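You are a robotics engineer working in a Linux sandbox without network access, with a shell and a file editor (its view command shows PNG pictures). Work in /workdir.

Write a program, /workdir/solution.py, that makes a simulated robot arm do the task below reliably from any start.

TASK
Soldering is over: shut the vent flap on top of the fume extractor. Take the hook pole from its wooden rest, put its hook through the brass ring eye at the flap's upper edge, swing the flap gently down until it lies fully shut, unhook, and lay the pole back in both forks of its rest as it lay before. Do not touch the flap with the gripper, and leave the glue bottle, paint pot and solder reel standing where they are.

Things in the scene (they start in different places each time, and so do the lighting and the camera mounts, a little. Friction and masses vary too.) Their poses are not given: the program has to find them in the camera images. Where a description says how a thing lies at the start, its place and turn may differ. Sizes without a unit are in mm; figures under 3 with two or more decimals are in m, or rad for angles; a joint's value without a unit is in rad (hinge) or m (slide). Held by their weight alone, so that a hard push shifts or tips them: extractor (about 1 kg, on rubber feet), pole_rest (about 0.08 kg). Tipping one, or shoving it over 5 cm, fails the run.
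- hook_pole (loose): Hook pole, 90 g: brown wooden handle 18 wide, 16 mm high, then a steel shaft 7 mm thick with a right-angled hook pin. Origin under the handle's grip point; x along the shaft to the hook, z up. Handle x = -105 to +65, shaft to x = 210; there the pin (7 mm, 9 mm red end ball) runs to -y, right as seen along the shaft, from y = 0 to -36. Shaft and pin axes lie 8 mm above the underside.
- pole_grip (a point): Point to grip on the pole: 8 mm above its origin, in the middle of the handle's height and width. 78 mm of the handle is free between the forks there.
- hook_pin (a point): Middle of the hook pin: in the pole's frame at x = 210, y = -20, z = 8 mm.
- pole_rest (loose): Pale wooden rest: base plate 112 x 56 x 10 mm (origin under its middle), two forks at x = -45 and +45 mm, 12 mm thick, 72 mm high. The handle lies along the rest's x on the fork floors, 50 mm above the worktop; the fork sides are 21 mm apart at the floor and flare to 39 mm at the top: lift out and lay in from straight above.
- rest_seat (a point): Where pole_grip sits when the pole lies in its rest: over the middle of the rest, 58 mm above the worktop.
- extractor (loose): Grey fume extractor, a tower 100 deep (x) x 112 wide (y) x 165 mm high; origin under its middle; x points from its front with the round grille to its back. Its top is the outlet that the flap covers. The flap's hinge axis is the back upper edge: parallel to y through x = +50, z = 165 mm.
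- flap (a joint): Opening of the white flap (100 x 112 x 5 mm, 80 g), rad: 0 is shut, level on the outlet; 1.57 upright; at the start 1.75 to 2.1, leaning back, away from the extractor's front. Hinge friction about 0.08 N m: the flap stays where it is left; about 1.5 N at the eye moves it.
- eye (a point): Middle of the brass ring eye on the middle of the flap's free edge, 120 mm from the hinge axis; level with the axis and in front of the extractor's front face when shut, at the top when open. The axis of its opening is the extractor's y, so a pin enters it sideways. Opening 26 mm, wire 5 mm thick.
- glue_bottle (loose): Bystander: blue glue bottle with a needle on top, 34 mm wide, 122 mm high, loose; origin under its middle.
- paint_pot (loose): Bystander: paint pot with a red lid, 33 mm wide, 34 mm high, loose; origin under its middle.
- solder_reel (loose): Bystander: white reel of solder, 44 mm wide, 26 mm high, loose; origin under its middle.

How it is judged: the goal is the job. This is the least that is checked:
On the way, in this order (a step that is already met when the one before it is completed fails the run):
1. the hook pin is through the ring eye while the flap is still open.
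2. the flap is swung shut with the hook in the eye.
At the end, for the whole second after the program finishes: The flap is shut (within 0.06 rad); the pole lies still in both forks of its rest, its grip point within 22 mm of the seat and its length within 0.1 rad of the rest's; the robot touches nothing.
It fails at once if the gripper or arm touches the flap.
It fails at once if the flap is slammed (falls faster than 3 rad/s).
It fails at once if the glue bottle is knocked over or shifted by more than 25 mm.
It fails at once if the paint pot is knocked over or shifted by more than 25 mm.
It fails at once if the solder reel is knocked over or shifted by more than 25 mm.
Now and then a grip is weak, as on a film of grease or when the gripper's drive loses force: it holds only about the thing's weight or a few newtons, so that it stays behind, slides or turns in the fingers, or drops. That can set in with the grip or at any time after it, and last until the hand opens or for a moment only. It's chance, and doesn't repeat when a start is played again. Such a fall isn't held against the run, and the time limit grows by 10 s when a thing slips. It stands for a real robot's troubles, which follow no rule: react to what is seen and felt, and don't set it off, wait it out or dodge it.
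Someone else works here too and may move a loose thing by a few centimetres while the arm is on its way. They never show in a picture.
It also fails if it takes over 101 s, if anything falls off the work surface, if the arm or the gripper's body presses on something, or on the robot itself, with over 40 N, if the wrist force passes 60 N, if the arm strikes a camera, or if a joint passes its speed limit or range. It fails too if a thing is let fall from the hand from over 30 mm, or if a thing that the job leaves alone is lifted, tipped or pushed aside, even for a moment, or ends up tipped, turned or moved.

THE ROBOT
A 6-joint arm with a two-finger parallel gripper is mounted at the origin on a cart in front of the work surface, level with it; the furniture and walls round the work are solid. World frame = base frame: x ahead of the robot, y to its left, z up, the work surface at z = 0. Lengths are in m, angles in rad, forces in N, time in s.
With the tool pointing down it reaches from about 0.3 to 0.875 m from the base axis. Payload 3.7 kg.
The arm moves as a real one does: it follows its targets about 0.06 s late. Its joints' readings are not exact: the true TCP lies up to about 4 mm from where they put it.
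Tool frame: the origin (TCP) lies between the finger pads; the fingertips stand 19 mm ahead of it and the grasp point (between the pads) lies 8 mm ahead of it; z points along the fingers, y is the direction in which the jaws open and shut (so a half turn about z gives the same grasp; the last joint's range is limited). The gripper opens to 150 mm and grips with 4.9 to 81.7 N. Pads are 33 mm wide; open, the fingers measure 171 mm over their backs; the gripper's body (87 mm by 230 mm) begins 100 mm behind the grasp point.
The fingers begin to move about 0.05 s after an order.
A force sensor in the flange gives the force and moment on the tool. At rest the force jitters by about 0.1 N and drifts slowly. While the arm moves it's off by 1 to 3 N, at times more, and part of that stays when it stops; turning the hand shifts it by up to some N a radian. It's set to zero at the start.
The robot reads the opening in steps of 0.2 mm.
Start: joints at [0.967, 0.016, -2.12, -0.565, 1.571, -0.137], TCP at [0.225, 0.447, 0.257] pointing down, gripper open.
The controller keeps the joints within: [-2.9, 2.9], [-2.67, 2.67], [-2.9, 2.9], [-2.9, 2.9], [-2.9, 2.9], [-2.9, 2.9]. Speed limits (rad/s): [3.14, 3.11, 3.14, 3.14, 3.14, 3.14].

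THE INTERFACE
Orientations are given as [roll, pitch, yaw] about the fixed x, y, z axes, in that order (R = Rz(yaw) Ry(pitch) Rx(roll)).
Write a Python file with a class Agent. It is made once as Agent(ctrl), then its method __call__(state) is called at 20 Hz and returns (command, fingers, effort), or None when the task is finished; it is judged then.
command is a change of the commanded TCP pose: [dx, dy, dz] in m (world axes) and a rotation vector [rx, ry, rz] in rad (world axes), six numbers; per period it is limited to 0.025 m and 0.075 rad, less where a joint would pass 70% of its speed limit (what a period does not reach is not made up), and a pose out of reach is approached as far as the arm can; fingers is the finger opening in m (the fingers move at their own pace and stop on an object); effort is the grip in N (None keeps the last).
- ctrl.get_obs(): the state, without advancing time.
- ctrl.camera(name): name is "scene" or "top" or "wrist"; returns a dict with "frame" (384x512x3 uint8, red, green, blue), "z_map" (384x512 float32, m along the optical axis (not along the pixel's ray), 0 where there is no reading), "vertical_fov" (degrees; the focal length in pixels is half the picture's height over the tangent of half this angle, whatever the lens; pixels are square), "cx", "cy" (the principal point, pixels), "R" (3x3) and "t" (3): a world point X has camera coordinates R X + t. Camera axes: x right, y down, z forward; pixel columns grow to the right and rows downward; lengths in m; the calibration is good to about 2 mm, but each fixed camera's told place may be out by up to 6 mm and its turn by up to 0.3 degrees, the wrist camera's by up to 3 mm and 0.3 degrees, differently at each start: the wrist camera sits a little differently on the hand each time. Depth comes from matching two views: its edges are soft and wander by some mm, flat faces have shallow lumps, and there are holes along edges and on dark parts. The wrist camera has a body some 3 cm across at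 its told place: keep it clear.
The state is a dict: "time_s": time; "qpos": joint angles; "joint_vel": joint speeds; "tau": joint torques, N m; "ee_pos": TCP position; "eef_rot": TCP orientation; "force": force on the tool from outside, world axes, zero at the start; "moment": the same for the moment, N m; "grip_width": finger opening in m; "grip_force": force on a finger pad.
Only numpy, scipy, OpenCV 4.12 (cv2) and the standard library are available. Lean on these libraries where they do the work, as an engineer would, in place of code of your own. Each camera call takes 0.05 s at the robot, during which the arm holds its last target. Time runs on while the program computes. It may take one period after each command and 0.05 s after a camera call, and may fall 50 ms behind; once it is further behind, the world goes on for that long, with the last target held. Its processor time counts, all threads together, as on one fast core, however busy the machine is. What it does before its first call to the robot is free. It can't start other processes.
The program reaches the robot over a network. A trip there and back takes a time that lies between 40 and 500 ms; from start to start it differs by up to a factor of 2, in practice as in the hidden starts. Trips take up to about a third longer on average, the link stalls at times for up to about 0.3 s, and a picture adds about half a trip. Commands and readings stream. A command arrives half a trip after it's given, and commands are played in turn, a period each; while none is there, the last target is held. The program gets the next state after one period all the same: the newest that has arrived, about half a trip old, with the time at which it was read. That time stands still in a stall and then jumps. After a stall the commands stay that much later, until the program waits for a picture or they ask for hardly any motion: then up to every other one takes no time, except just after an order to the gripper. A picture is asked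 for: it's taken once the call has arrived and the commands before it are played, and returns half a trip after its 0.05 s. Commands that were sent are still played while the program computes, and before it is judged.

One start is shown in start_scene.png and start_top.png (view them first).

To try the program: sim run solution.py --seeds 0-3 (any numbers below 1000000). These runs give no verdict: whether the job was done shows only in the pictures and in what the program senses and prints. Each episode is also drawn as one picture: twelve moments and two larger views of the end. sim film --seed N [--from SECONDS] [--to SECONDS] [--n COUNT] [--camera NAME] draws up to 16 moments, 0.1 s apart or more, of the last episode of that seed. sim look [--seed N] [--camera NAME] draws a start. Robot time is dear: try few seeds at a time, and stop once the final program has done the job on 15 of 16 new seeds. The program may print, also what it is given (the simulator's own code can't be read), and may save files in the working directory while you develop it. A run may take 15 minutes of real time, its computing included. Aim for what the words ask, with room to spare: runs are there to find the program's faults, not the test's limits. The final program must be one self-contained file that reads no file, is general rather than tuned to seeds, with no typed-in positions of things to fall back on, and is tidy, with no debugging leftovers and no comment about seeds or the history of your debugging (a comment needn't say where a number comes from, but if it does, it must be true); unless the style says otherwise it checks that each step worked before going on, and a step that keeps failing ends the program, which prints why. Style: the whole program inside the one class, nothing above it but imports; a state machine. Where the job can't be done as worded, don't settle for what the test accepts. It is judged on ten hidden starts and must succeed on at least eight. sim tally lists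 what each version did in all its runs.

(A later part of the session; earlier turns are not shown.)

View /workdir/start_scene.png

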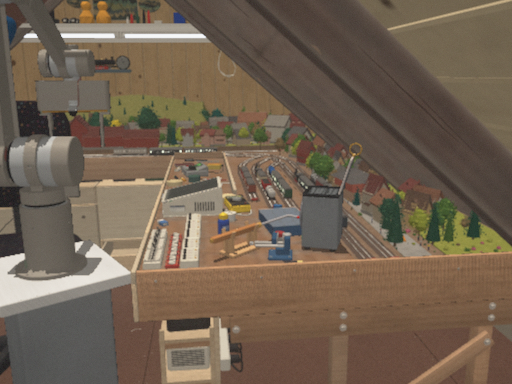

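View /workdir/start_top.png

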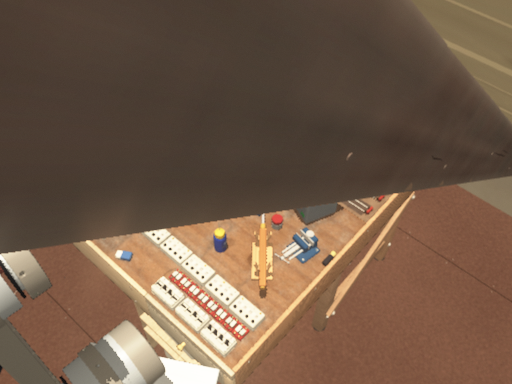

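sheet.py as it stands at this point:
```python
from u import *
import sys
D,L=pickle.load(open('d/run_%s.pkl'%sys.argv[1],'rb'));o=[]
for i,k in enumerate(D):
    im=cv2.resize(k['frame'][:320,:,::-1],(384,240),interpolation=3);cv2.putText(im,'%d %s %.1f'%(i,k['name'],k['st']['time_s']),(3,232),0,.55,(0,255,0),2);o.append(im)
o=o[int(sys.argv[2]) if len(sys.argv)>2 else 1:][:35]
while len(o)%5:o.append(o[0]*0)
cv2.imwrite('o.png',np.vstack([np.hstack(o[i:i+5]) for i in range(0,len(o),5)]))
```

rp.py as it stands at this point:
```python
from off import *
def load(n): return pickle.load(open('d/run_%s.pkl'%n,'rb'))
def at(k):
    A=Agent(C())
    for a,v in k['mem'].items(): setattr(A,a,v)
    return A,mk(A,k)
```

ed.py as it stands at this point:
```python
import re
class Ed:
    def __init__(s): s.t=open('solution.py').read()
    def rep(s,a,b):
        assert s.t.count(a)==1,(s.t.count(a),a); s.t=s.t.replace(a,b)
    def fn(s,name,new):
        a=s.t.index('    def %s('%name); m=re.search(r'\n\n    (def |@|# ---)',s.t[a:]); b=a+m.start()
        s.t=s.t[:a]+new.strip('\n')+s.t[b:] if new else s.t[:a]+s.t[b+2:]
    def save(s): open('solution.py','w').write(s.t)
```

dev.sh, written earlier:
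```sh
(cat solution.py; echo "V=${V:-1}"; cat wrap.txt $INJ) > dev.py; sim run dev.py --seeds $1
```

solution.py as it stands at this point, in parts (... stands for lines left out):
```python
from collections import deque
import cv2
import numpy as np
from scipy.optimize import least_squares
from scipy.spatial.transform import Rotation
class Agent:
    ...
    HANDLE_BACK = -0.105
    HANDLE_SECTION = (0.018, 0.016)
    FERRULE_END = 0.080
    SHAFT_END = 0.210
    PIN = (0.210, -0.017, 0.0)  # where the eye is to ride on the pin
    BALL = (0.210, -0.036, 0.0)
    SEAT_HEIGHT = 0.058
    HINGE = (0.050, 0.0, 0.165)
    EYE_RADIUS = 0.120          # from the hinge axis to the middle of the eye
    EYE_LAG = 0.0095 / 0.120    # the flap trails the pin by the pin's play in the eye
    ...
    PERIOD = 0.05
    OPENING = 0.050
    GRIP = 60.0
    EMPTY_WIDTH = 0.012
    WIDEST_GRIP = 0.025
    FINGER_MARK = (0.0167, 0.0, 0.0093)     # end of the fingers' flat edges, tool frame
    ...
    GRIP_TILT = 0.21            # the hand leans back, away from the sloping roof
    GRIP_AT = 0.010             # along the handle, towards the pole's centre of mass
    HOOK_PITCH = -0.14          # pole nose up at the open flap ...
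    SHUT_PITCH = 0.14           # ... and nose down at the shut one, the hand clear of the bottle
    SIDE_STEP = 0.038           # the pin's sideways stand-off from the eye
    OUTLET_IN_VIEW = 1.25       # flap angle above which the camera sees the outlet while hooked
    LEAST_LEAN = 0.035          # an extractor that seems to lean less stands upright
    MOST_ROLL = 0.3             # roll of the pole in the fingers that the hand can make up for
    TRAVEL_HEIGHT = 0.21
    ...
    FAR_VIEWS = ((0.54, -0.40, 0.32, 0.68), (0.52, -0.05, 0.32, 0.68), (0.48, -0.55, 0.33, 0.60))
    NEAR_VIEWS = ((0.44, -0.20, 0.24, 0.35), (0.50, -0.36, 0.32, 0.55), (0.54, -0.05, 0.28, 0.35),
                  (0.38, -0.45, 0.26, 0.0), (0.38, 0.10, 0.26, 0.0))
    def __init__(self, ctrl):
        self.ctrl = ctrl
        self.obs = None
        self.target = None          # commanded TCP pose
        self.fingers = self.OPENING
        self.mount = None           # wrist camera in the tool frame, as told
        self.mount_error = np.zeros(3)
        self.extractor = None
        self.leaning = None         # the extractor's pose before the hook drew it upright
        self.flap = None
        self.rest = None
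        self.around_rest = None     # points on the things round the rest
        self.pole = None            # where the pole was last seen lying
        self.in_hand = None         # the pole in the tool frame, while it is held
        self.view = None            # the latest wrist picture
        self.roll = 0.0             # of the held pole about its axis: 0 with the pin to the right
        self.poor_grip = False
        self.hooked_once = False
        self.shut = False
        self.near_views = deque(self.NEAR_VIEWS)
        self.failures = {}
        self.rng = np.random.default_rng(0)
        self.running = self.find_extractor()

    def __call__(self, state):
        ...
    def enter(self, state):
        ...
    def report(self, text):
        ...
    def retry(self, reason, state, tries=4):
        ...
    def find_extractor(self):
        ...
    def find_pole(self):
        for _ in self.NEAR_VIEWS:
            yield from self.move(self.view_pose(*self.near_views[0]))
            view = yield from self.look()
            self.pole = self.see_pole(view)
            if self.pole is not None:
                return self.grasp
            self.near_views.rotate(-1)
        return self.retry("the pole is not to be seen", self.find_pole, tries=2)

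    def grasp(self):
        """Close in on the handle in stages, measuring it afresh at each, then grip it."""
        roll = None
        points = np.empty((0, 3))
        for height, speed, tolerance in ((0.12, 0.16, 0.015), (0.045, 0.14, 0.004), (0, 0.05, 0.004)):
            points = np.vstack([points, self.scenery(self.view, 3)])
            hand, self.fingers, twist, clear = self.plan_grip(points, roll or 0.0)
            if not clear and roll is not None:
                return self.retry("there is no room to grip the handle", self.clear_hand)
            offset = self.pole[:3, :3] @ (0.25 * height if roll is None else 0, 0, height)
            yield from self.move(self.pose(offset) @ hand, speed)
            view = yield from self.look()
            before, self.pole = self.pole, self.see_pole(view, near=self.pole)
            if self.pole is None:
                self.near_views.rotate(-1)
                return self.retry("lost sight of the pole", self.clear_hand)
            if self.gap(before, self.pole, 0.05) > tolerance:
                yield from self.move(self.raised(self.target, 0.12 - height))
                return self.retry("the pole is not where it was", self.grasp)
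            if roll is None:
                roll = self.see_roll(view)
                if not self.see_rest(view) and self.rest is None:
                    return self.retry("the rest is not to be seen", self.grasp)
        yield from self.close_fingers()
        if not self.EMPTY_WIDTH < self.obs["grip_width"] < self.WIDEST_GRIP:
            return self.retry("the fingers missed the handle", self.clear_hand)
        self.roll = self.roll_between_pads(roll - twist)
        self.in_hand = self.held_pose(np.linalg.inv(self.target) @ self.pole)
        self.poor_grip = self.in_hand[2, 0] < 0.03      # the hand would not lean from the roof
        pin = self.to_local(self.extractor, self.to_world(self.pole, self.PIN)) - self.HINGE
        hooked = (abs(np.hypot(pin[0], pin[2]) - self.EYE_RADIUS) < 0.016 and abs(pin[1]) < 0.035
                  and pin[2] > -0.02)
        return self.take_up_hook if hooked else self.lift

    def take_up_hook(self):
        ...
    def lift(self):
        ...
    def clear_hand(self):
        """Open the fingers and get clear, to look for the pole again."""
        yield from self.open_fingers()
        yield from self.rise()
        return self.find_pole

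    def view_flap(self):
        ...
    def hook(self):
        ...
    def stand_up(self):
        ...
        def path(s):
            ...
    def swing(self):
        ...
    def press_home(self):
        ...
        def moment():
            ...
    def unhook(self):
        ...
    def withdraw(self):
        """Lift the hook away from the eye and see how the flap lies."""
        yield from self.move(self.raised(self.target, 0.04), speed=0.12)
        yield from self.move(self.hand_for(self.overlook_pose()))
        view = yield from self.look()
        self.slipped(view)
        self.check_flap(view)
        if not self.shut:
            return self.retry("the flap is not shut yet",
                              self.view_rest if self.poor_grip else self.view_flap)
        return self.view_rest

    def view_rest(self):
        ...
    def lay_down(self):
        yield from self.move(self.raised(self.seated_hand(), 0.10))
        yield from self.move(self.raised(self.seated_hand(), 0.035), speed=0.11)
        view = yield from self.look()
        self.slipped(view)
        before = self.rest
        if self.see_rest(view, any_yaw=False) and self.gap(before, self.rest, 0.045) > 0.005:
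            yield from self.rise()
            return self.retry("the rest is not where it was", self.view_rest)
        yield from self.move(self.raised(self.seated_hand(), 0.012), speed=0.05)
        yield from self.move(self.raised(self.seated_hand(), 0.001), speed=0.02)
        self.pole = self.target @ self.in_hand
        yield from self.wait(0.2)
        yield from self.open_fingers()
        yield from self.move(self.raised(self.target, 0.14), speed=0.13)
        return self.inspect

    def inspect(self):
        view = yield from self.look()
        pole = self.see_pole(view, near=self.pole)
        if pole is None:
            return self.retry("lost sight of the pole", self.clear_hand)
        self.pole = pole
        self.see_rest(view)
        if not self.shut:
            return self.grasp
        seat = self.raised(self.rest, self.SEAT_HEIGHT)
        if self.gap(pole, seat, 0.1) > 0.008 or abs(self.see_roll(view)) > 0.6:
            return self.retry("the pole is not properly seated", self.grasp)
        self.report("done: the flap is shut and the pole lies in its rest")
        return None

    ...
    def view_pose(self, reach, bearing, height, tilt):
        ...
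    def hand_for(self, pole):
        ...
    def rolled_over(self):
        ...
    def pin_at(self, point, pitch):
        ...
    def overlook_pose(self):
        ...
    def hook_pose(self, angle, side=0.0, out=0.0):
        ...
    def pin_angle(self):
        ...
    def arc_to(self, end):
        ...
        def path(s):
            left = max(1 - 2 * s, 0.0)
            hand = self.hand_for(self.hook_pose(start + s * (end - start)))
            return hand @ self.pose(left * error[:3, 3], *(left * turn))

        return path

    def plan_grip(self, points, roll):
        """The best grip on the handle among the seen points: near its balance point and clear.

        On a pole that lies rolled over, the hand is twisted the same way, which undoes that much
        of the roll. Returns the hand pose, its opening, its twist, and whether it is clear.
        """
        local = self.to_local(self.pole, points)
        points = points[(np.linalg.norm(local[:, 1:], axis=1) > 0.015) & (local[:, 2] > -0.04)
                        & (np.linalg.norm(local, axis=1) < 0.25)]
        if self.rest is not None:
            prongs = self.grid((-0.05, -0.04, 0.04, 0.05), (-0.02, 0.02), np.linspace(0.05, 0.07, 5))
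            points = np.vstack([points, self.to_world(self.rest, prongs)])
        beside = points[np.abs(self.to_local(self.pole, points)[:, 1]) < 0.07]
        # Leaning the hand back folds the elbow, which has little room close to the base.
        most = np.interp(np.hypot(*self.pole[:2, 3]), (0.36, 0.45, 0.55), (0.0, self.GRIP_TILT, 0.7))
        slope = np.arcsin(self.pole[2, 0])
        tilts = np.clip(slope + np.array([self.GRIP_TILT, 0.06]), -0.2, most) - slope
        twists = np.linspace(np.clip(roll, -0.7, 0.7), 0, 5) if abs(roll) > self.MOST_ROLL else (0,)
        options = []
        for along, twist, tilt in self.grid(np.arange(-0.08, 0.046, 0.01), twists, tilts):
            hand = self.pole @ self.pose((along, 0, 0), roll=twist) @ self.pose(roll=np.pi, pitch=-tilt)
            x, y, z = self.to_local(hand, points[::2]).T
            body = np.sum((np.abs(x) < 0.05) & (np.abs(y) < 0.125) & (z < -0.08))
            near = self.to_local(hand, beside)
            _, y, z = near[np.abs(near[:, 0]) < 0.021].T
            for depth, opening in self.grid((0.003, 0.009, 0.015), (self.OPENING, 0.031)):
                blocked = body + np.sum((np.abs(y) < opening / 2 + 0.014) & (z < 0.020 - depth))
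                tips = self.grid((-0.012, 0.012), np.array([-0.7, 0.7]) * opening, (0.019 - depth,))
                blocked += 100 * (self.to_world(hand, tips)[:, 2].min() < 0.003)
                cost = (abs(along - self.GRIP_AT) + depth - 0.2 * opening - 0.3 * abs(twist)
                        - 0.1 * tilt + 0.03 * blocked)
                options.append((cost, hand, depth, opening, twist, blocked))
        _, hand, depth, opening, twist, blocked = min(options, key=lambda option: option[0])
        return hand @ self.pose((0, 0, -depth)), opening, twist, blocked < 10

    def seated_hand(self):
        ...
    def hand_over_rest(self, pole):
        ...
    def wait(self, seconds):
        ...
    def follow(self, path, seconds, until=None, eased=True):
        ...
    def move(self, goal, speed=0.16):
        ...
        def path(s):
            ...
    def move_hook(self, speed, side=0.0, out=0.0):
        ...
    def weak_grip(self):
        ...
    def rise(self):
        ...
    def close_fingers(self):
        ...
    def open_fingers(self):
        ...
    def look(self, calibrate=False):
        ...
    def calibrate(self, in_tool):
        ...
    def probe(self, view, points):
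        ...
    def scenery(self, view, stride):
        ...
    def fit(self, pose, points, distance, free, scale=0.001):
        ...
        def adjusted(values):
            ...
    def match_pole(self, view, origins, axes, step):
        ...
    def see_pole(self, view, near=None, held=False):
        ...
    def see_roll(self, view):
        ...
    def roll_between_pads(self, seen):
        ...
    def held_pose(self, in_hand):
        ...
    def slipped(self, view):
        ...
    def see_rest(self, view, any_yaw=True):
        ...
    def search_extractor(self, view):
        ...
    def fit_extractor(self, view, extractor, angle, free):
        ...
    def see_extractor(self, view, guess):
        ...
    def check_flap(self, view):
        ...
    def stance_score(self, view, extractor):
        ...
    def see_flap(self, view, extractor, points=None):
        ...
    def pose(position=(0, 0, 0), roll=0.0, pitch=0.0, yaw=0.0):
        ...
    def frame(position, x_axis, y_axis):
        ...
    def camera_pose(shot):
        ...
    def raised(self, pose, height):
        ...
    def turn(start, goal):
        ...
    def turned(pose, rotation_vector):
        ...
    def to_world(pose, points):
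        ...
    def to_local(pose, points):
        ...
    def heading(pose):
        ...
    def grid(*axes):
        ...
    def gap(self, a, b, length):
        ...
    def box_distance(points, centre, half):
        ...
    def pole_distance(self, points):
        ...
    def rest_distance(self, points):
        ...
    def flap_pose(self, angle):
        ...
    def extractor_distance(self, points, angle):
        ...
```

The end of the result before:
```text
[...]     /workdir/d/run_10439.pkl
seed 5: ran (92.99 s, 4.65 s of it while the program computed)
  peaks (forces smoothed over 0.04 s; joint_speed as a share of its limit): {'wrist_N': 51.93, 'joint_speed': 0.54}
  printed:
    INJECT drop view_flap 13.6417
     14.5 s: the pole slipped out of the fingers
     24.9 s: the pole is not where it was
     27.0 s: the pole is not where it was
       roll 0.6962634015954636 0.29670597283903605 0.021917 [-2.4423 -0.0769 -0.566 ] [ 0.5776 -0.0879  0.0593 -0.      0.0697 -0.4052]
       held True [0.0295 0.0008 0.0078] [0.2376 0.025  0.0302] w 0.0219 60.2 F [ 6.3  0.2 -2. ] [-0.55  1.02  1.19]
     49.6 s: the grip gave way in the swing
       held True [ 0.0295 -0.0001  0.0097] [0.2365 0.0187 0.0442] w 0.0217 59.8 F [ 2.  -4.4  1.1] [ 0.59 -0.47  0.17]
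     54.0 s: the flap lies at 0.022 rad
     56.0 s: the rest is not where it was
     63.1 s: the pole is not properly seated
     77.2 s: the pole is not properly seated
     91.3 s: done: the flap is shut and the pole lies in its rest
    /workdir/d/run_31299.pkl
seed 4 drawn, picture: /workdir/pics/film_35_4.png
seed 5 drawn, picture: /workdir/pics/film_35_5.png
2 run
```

```bash
cd /workdir; python3 sheet.py 1608 7; python3 -c "
import cv2;cv2.imwrite('o2.png',cv2.imread('o.png')[:720])"; python3 sheet.py 31299 7;  python3 -c "
from rp import *
cv2.imwrite('o.png',np.vstack([cv2.imread('o2.png'),cv2.imread('o.png')[:960]]))
for n,I in ((1608,range(7,17)),(31299,range(7,24))):
  D,L=load(n)
  for i in I:
    k=D[i];A,v=at(k);r=None
    if A.in_hand is None:
        A.pole=A.see_pole(v,None if k['name']=='find_pole' else A.pole);r=A.pole is not None and round(A.see_roll(v),2)
    print(n,i,k['name'],s(A.pole),r,k['st']['ee_pos'],round(k['st']['grip_width'],4),s(A.in_hand))
F=np.array([l[0]['force'] for l in L]);d=np.linalg.norm(F[4:]-F[:-4],axis=1)
for i in np.flatnonzero(d>10): print(L[i+4][0]['time_s'],L[i+4][1],F[i+4],L[i+4][0]['ee_pos'])
"
```

View /workdir/o.png

```text
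1608 7 view_flap [ 0.513  -0.0703  0.0611  0.     -0.0033 -0.1427] None [ 0.5983 -0.1806  0.2831] 0.0178 [-0.0099 -0.0004  0.0006  3.1412 -0.2096  0.0019]
1608 8 find_pole [ 0.5749 -0.062   0.0114  0.      0.0013 -1.7167] -3.14 [ 0.4313 -0.087   0.2398] 0.0499 None
1608 9 grasp [ 0.5755 -0.061   0.0115  0.      0.0032 -1.7171] 0.0 [ 0.5751 -0.0612  0.1455] 0.0499 None
1608 10 grasp [ 0.5757 -0.0607  0.0114  0.      0.0024 -1.7178] 0.0 [ 0.5728 -0.0794  0.0713] 0.031 None
1608 11 grasp [ 0.5759 -0.061   0.0114  0.      0.002  -1.7189] 0.0 [ 0.5728 -0.079   0.0254] 0.031 None
1608 12 lift [ 0.5759 -0.0611  0.0114  0.      0.002  -1.7189] None [ 0.5733 -0.0792  0.0462] 0.0176 [-0.0194 -0.0002  0.0139  3.1415 -0.0596  0.0011]
1608 13 view_flap [ 0.5759 -0.0611  0.0114  0.      0.002  -1.7189] None [ 0.6026 -0.1815  0.2977] 0.0176 [-0.019  -0.0004  0.0133  3.1415 -0.059   0.0013]
1608 14 hook [ 0.5759 -0.0611  0.0114  0.      0.002  -1.7189] None [ 0.6595 -0.2168  0.266 ] 0.0176 [-0.0197 -0.0004  0.0133  3.1415 -0.0587  0.0021]
1608 15 swing [ 0.5759 -0.0611  0.0114  0.      0.002  -1.7189] None [ 0.6009 -0.179   0.2744] 0.0176 [-0.0192 -0.0004  0.0134  3.1415 -0.059   0.0021]
1608 16 swing [ 0.5759 -0.0611  0.0114  0.      0.002  -1.7189] None [ 0.5783 -0.1284  0.2678] 0.0176 [-0.0189 -0.0004  0.0134  3.1415 -0.0589  0.0008]
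31299 7 find_pole [ 0.5766 -0.0843  0.0611  0.      0.0794 -0.4358] 1.57 [ 0.4314 -0.0865  0.2394] 0.0499 None
31299 8 grasp [ 0.5766 -0.0835  0.0616  0.      0.0839 -0.4344] 1.4 [ 0.6214 -0.1046  0.1799] 0.0499 None
31299 9 grasp [ 0.5755 -0.0855  0.0619  0.      0.0843 -0.4302] 1.57 [ 0.6111 -0.1065  0.116 ] 0.031 None
31299 10 grasp [ 0.5546 -0.0804  0.0646  0.      0.0954 -0.4294] 0.0 [ 0.5323 -0.0777  0.0919] 0.0499 None
31299 11 grasp [ 0.5765 -0.0872  0.06    0.      0.0737 -0.4077] 0.0 [ 0.5768 -0.0885  0.1694] 0.031 None
31299 12 grasp [ 0.5768 -0.0867  0.0604  0.      0.0777 -0.4086] 1.4 [ 0.6485 -0.1189  0.1786] 0.0499 None
31299 13 grasp [ 0.576  -0.0886  0.0597  0.      0.0768 -0.416 ] 0.0 [ 0.5515 -0.0784  0.1114] 0.0499 None
31299 14 grasp [ 0.5776 -0.0879  0.0593  0.      0.0697 -0.4052] 0.0 [ 0.5485 -0.0778  0.0661] 0.0499 None
31299 15 lift [ 0.5776 -0.0879  0.0593 -0.      0.0697 -0.4052] None [ 0.5485 -0.0779  0.0864] 0.0219 [ 0.0301 -0.      0.0104 -2.8388 -0.2129 -0.0287]
31299 16 view_flap [ 0.5776 -0.0879  0.0593 -0.      0.0697 -0.4052] None [ 0.5947 -0.1203  0.2709] 0.0219 [ 0.0293 -0.0008  0.0123 -2.8415 -0.2147 -0.0159]
31299 17 hook [ 0.5776 -0.0879  0.0593 -0.      0.0697 -0.4052] None [ 0.6446 -0.1241  0.2582] 0.0219 [ 0.0291 -0.0008  0.012  -2.8414 -0.2178 -0.0162]
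31299 18 swing [ 0.5776 -0.0879  0.0593 -0.      0.0697 -0.4052] None [ 0.5865 -0.0953  0.2573] 0.0219 [ 0.029  -0.0008  0.0118 -2.8417 -0.2131 -0.0152]
31299 19 swing [ 0.5776 -0.0879  0.0593 -0.      0.0697 -0.4052] None [ 0.564  -0.0526  0.255 ] 0.0219 [ 0.0285 -0.0007  0.012  -2.841  -0.2224 -0.0175]
31299 20 swing [ 0.5776 -0.0879  0.0593 -0.      0.0697 -0.4052] None [ 0.5488 -0.0241  0.2361] 0.0219 [ 0.0291 -0.0008  0.012  -2.8416 -0.2182 -0.015 ]
31299 21 swing [ 0.5776 -0.0879  0.0593 -0.      0.0697 -0.4052] None [ 0.5447 -0.017   0.206 ] 0.0219 [ 0.0292 -0.0007  0.0118 -2.8417 -0.2154 -0.0151]
31299 22 withdraw [ 0.5776 -0.0879  0.0593 -0.      0.0697 -0.4052] None [ 0.5993 -0.1202  0.2708] 0.0217 [ 0.0295  0.0008  0.0078 -2.848  -0.0833  0.0378]
31299 23 view_rest [ 0.5776 -0.0879  0.0593 -0.      0.0697 -0.4052] None [0.5429 0.0018 0.2249] 0.0217 [ 0.0295 -0.0001  0.0097 -2.8466 -0.1413  0.012 ]
23.1083 grasp [ 10.1251 -15.187    5.1874] [ 0.5375 -0.0771  0.087 ]
23.1583 grasp [ 16.22   -17.7309   6.4927] [ 0.5366 -0.0772  0.0875]
23.2167 grasp [ 21.8486 -19.826   10.0438] [ 0.5359 -0.0772  0.0883]
23.2667 grasp [ 25.5509 -21.4924  11.8091] [ 0.5353 -0.0772  0.089 ]
23.3417 grasp [ 30.8783 -23.6625  15.0528] [ 0.5345 -0.0773  0.0898]
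23.375 grasp [ 32.8085 -25.0823  16.3391] [ 0.5341 -0.0773  0.0901]
23.425 grasp [ 35.8185 -26.4012  17.5136] [ 0.5337 -0.0773  0.0906]
23.475 grasp [ 37.2496 -27.1704  19.2566] [ 0.5333 -0.0774  0.091 ]
23.525 grasp [ 39.0826 -27.9895  20.1155] [ 0.533  -0.0775  0.0913]
24.6083 grasp [ 27.4515 -21.1138  14.1566] [ 0.5277 -0.0751  0.1019]
24.6667 grasp [ 13.994  -13.7057   7.3525] [ 0.5238 -0.0733  0.1091]
24.7167 grasp [ 6.3429 -8.4789  0.1271] [ 0.52   -0.0715  0.1157]
24.7667 grasp [ 3.2229 -6.6081 -2.8872] [ 0.5165 -0.0695  0.1239]
24.8167 grasp [ 3.0439 -7.8466 -1.5532] [ 0.5154 -0.0685  0.1353]
24.8583 grasp [ 2.2993 -8.2031 -0.8864] [ 0.5156 -0.0685  0.1461]
30.8083 grasp [ -2.676  -11.5551  19.2341] [ 0.5517 -0.0781  0.1004]
30.95 grasp [ 1.1273 -6.8618 -0.052 ] [ 0.5503 -0.0777  0.0889]
60.9167 lay_down [2.3101 0.7184 8.7636] [ 0.4209 -0.0028  0.0696]
60.95 lay_down [1.7958 0.8603 9.3084] [ 0.421  -0.0028  0.0695]
```

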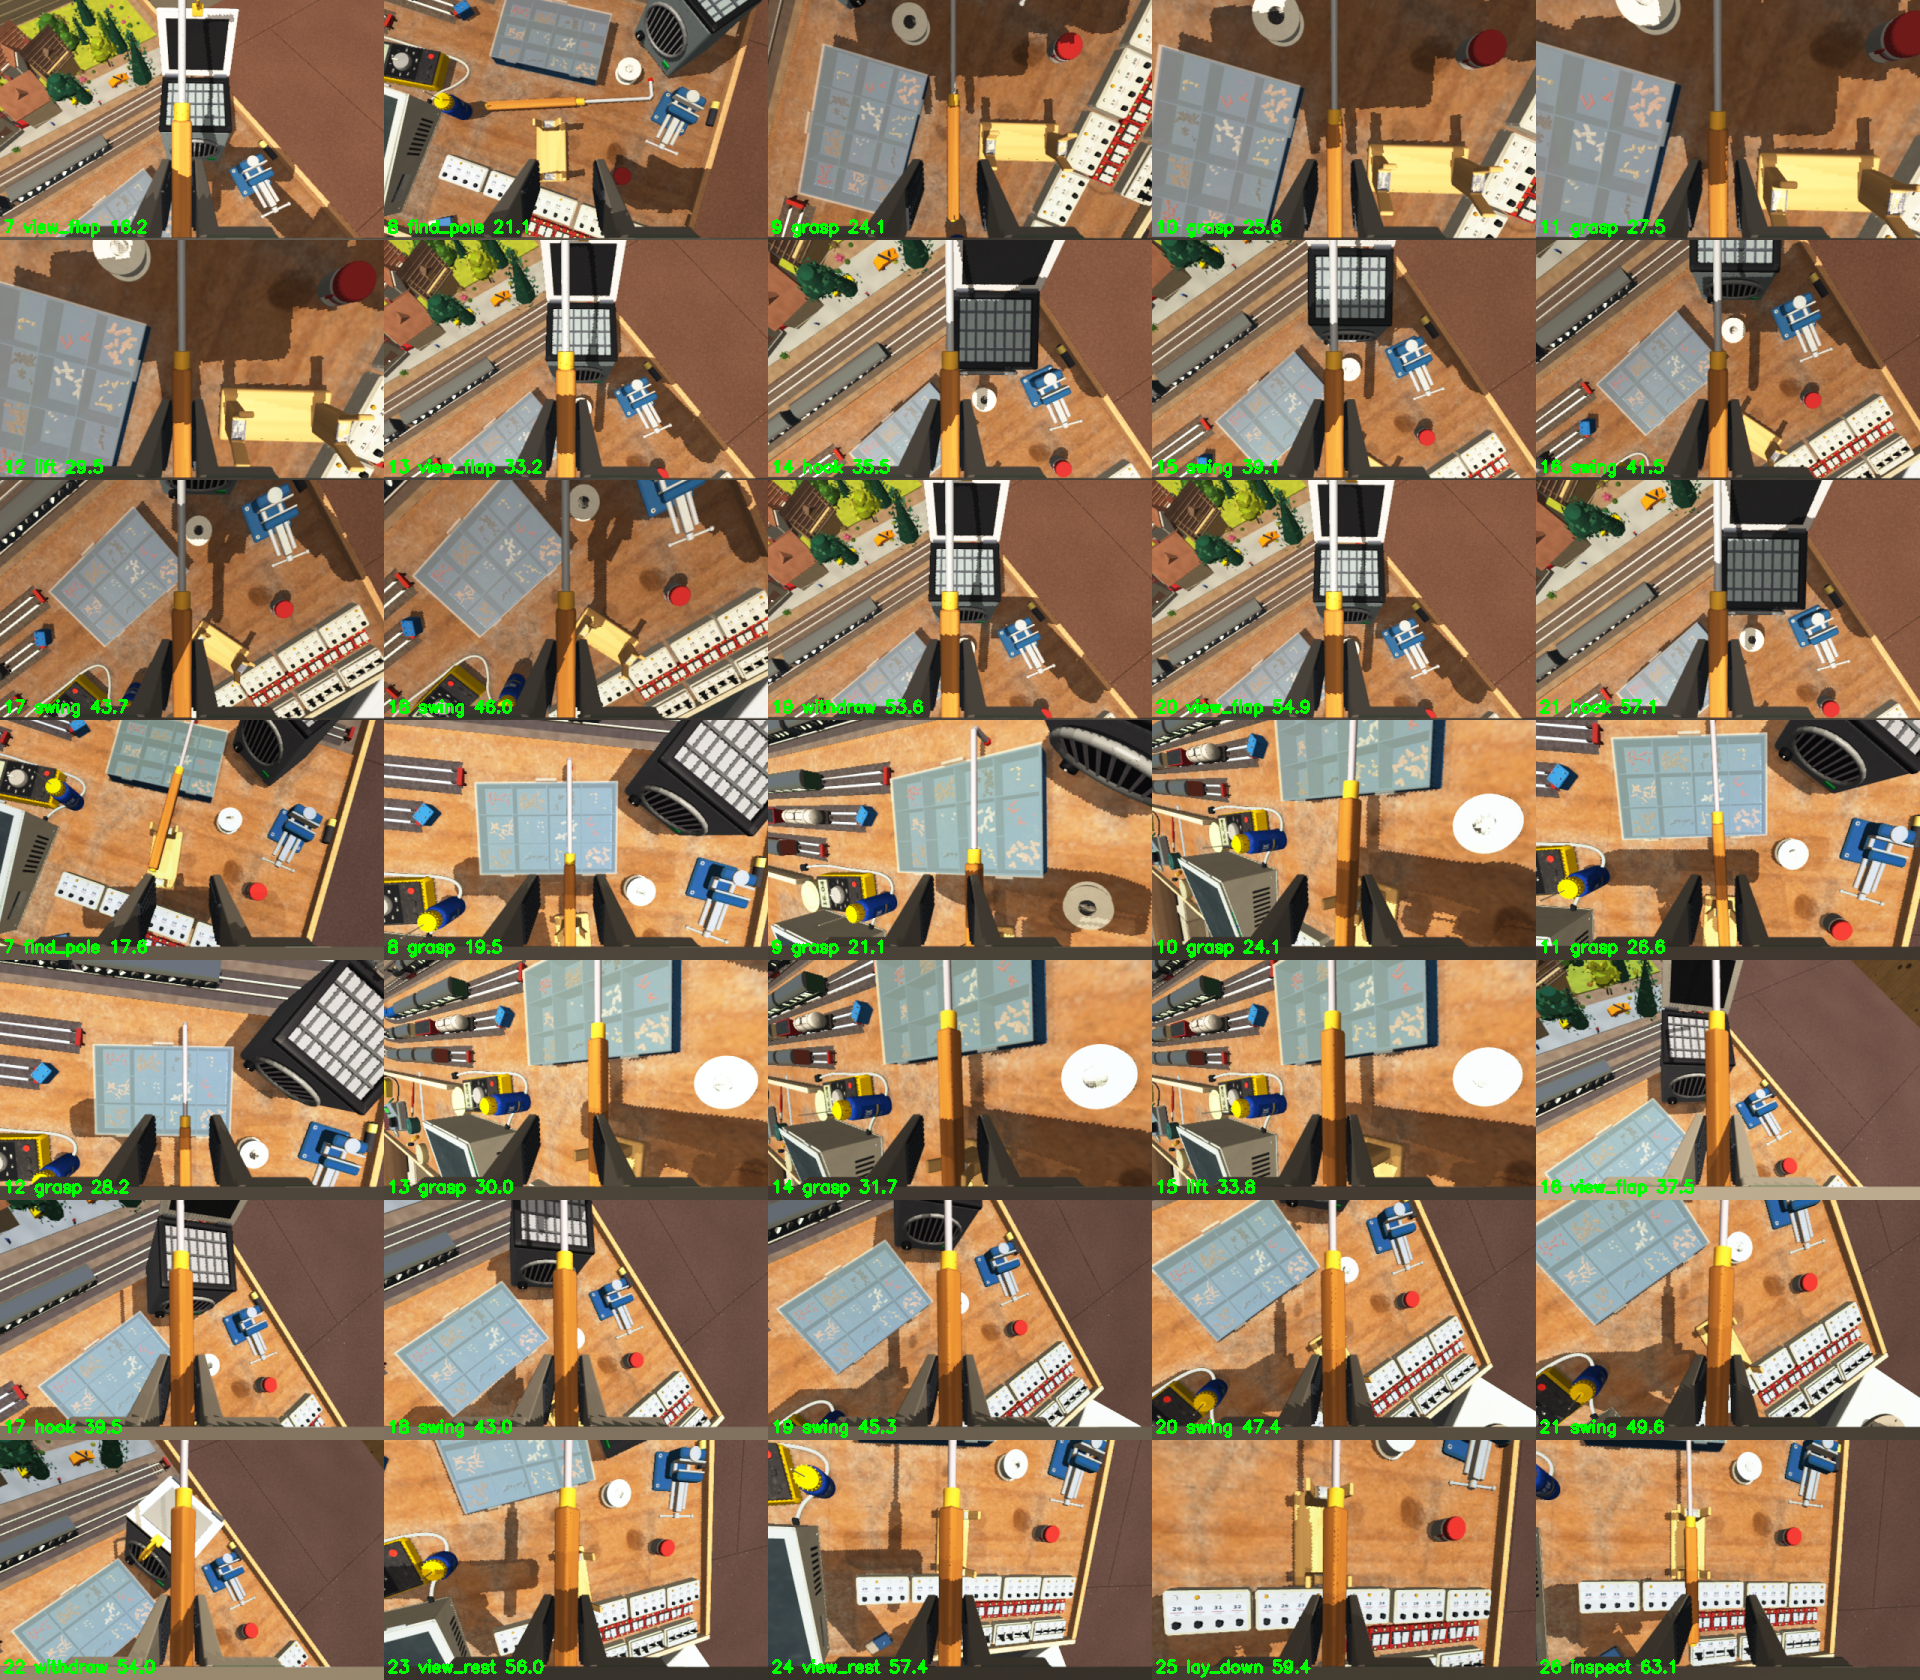

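```bash
cd /workdir; python3 - <<'E'
from ed import *
e=Ed()
a=e.t.index('    def grasp(self)');b=e.t.index("        yield from self.close_fingers()")
e.t=e.t[:a]+'''    def view_pole(self):
        """Hover where the whole pole is in view, and choose the grip."""
        points = self.scenery(self.view, 3)
        tilt = self.grip_tilt(self.GRIP_TILT)
        ahead = 0.04 + 0.2 * (self.GRIP_TILT - tilt)
        yield from self.move(self.pole @ self.pose((ahead, 0, 0.125), np.pi, -tilt))
        view = yield from self.look()
        before, self.pole = self.pole, self.see_pole(view, near=self.pole)
        if self.pole is None:
            self.near_views.rotate(-1)
            return self.retry("lost sight of the pole", self.clear_hand)
        if self.gap(before, self.pole, 0.05) > 0.015:
            return self.retry("the pole is not where it was", self.view_pole)
        if not self.see_rest(view) and self.rest is None:
            return self.retry("the rest is not to be seen", self.view_pole)
        roll = self.see_roll(view)
        plan = self.plan_grip(np.vstack([points, self.scenery(view, 3)]), roll)
        if plan is None:
            return self.retry("there is no room to grip the handle", self.view_pole)
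        self.grip, self.fingers, twist = plan
        self.roll = roll - twist
        return self.grasp

    def grasp(self):
        """Close in on the handle, measuring it afresh on the way, and grip it."""
        for distance, speed in ((0.045, 0.14), (0.0, 0.05)):
            yield from self.move(self.backed_off(self.pole @ self.grip, distance), speed)
            view = yield from self.look()
            pole = self.see_pole(view, near=self.pole)
            if pole is None or self.gap(pole, self.pole, 0.05) > 0.004:
                yield from self.move(self.backed_off(self.target, 0.08 - distance))
                self.fingers = self.OPENING
                return self.retry("the pole is not where it was", self.view_pole)
            self.pole = pole
'''+e.t[b:]
e.rep("self.roll_between_pads(roll - twist)","self.roll_between_pads(self.roll)")
e.rep('''            if self.pole is not None:
                return self.grasp''','''            if self.pole is not None:
                return self.view_pole''')
e.rep('''        if not self.shut:
            return self.grasp''','''        if not self.shut:
            return self.view_pole''')
e.rep('properly seated", self.grasp)','properly seated", self.view_pole)')
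e.rep("        self.in_hand = None         #","        self.grip = None            # the planned hand pose in the pole's frame\n        self.in_hand = None         #")
e.rep('''        # Leaning the hand back folds the elbow, which has little room close to the base.
        most = np.interp(np.hypot(*self.pole[:2, 3]), (0.36, 0.45, 0.55), (0.0, self.GRIP_TILT, 0.7))
        slope = np.arcsin(self.pole[2, 0])
        tilts = np.clip(slope + np.array([self.GRIP_TILT, 0.06]), -0.2, most) - slope
''','''        tilts = (self.grip_tilt(self.GRIP_TILT), self.grip_tilt(0.06))
''')
e.rep('''    def plan_grip''','''    def grip_tilt(self, wanted):
        """The hand's lean from square to the pole, less where the elbow would fold too far."""
        most = np.interp(np.hypot(*self.pole[:2, 3]), (0.36, 0.45, 0.55), (0.0, self.GRIP_TILT, 0.7))
        slope = np.arcsin(self.pole[2, 0])
        return np.clip(slope + wanted, -0.2, most) - slope

    def backed_off(self, hand, distance):
        """The hand moved off the pole, square to it and parallel to the pads."""
        return self.pose(distance * np.cross(hand[:3, 1], self.pole[:3, 0])) @ hand

    def plan_grip''')
e.rep("Returns the hand pose, its opening, its twist, and whether it is clear.","Returns the hand in the pole's frame, its opening and its twist; or None.")
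e.rep("        return hand @ self.pose((0, 0, -depth)), opening, twist, blocked < 10",'''        if blocked >= 10:
            return None
        return np.linalg.inv(self.pole) @ hand @ self.pose((0, 0, -depth)), opening, twist''')
e.rep("        yield from self.move(self.raised(self.target, 0.14), speed=0.13)\n",'''        yield from self.move(self.backed_off(self.target, 0.045), speed=0.1)
        yield from self.move(self.rest @ self.pose((0.04, 0, 0.185), np.pi, -self.GRIP_TILT))
''')
e.rep('''        yield from self.open_fingers()
        yield from self.rise()''','''        yield from self.open_fingers()
        yield from self.move(self.target @ self.pose((0, 0, -0.035)), speed=0.1)
        yield from self.rise()''')
e.save()
E
INJ=inj.txt V=0 sh dev.sh 2;INJ=inj.txt V=0 sh dev.sh 4-5
```

```text
seed 2: stopped at 34.50 s: the force at the wrist passed 60 N (34.5 s, 1.82 s of it while the program computed)
  peaks (forces smoothed over 0.04 s; joint_speed as a share of its limit): {'wrist_N': 60.84, 'joint_speed': 0.38}
  printed:
    INJECT drop hook 16.475
     17.6 s: the pole slipped out of the fingers
     24.9 s: there is no room to grip the handle
       pole None
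     28.8 s: the pole is not where it was
     30.4 s: there is no room to grip the handle
seed 2 drawn, picture: /workdir/pics/film_36_2.png
1 run
seed 4: stopped at 101.01 s: out of time (101.01 s, 4.22 s of it while the program computed)
  peaks (forces smoothed over 0.04 s; joint_speed as a share of its limit): {'wrist_N': 4.16, 'joint_speed': 0.7}
  printed:
    INJECT drop swing 27.5333
       held True [-0.0101 -0.0004  0.0003] [0.1954 0.0162 0.0437] w 0.0004 0.0 F [-3.  -6.3 -0.4] [ 0.17 -0.23  0.08]
     28.7 s: the grip gave way in the swing
     28.9 s: the pole slipped out of the fingers
       roll -2.441592653589793 -2.827433388230814 0.022133999999999997 [ 2.4239 -0.5877 -0.8552] [ 0.5314 -0.1567  0.0621 -0.     -0.5434 -0.9005]
     41.2 s: the pole sits awkwardly in the hand
       roll -1.0457963267948966 -1.2740903539558606 0.020614999999999998 [ 2.6156 -0.1647 -0.1136] [ 0.4737 -0.0148  0.0594  0.      0.0184 -0.2198]
     60.0 s: the pole sits awkwardly in the hand
     80.2 s: the flap lies at 0.505 rad
     93.8 s: the flap lies at -0.001 rad
    /workdir/d/run_10439.pkl
seed 5: ran (73.23 s, 3.37 s of it while the program computed)
  peaks (forces smoothed over 0.04 s; joint_speed as a share of its limit): {'wrist_N': 4.26, 'joint_speed': 0.55}
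  printed:
    INJECT drop view_flap 13.6417
     14.5 s: the pole slipped out of the fingers
       roll 0.8712634015954637 1.361356816555577 0.019313 [-2.6154  0.0282 -0.4156] [ 0.5661 -0.0813  0.062   0.      0.081  -0.3892]
     26.0 s: the pole sits awkwardly in the hand
     27.4 s: the rest is not where it was
     63.6 s: the flap lies at -0.002 rad
     71.6 s: done: the flap is shut and the pole lies in its rest
    /workdir/d/run_31299.pkl
seed 4 drawn, picture: /workdir/pics/film_38_4.png
seed 5 drawn, picture: /workdir/pics/film_38_5.png
2 run
```

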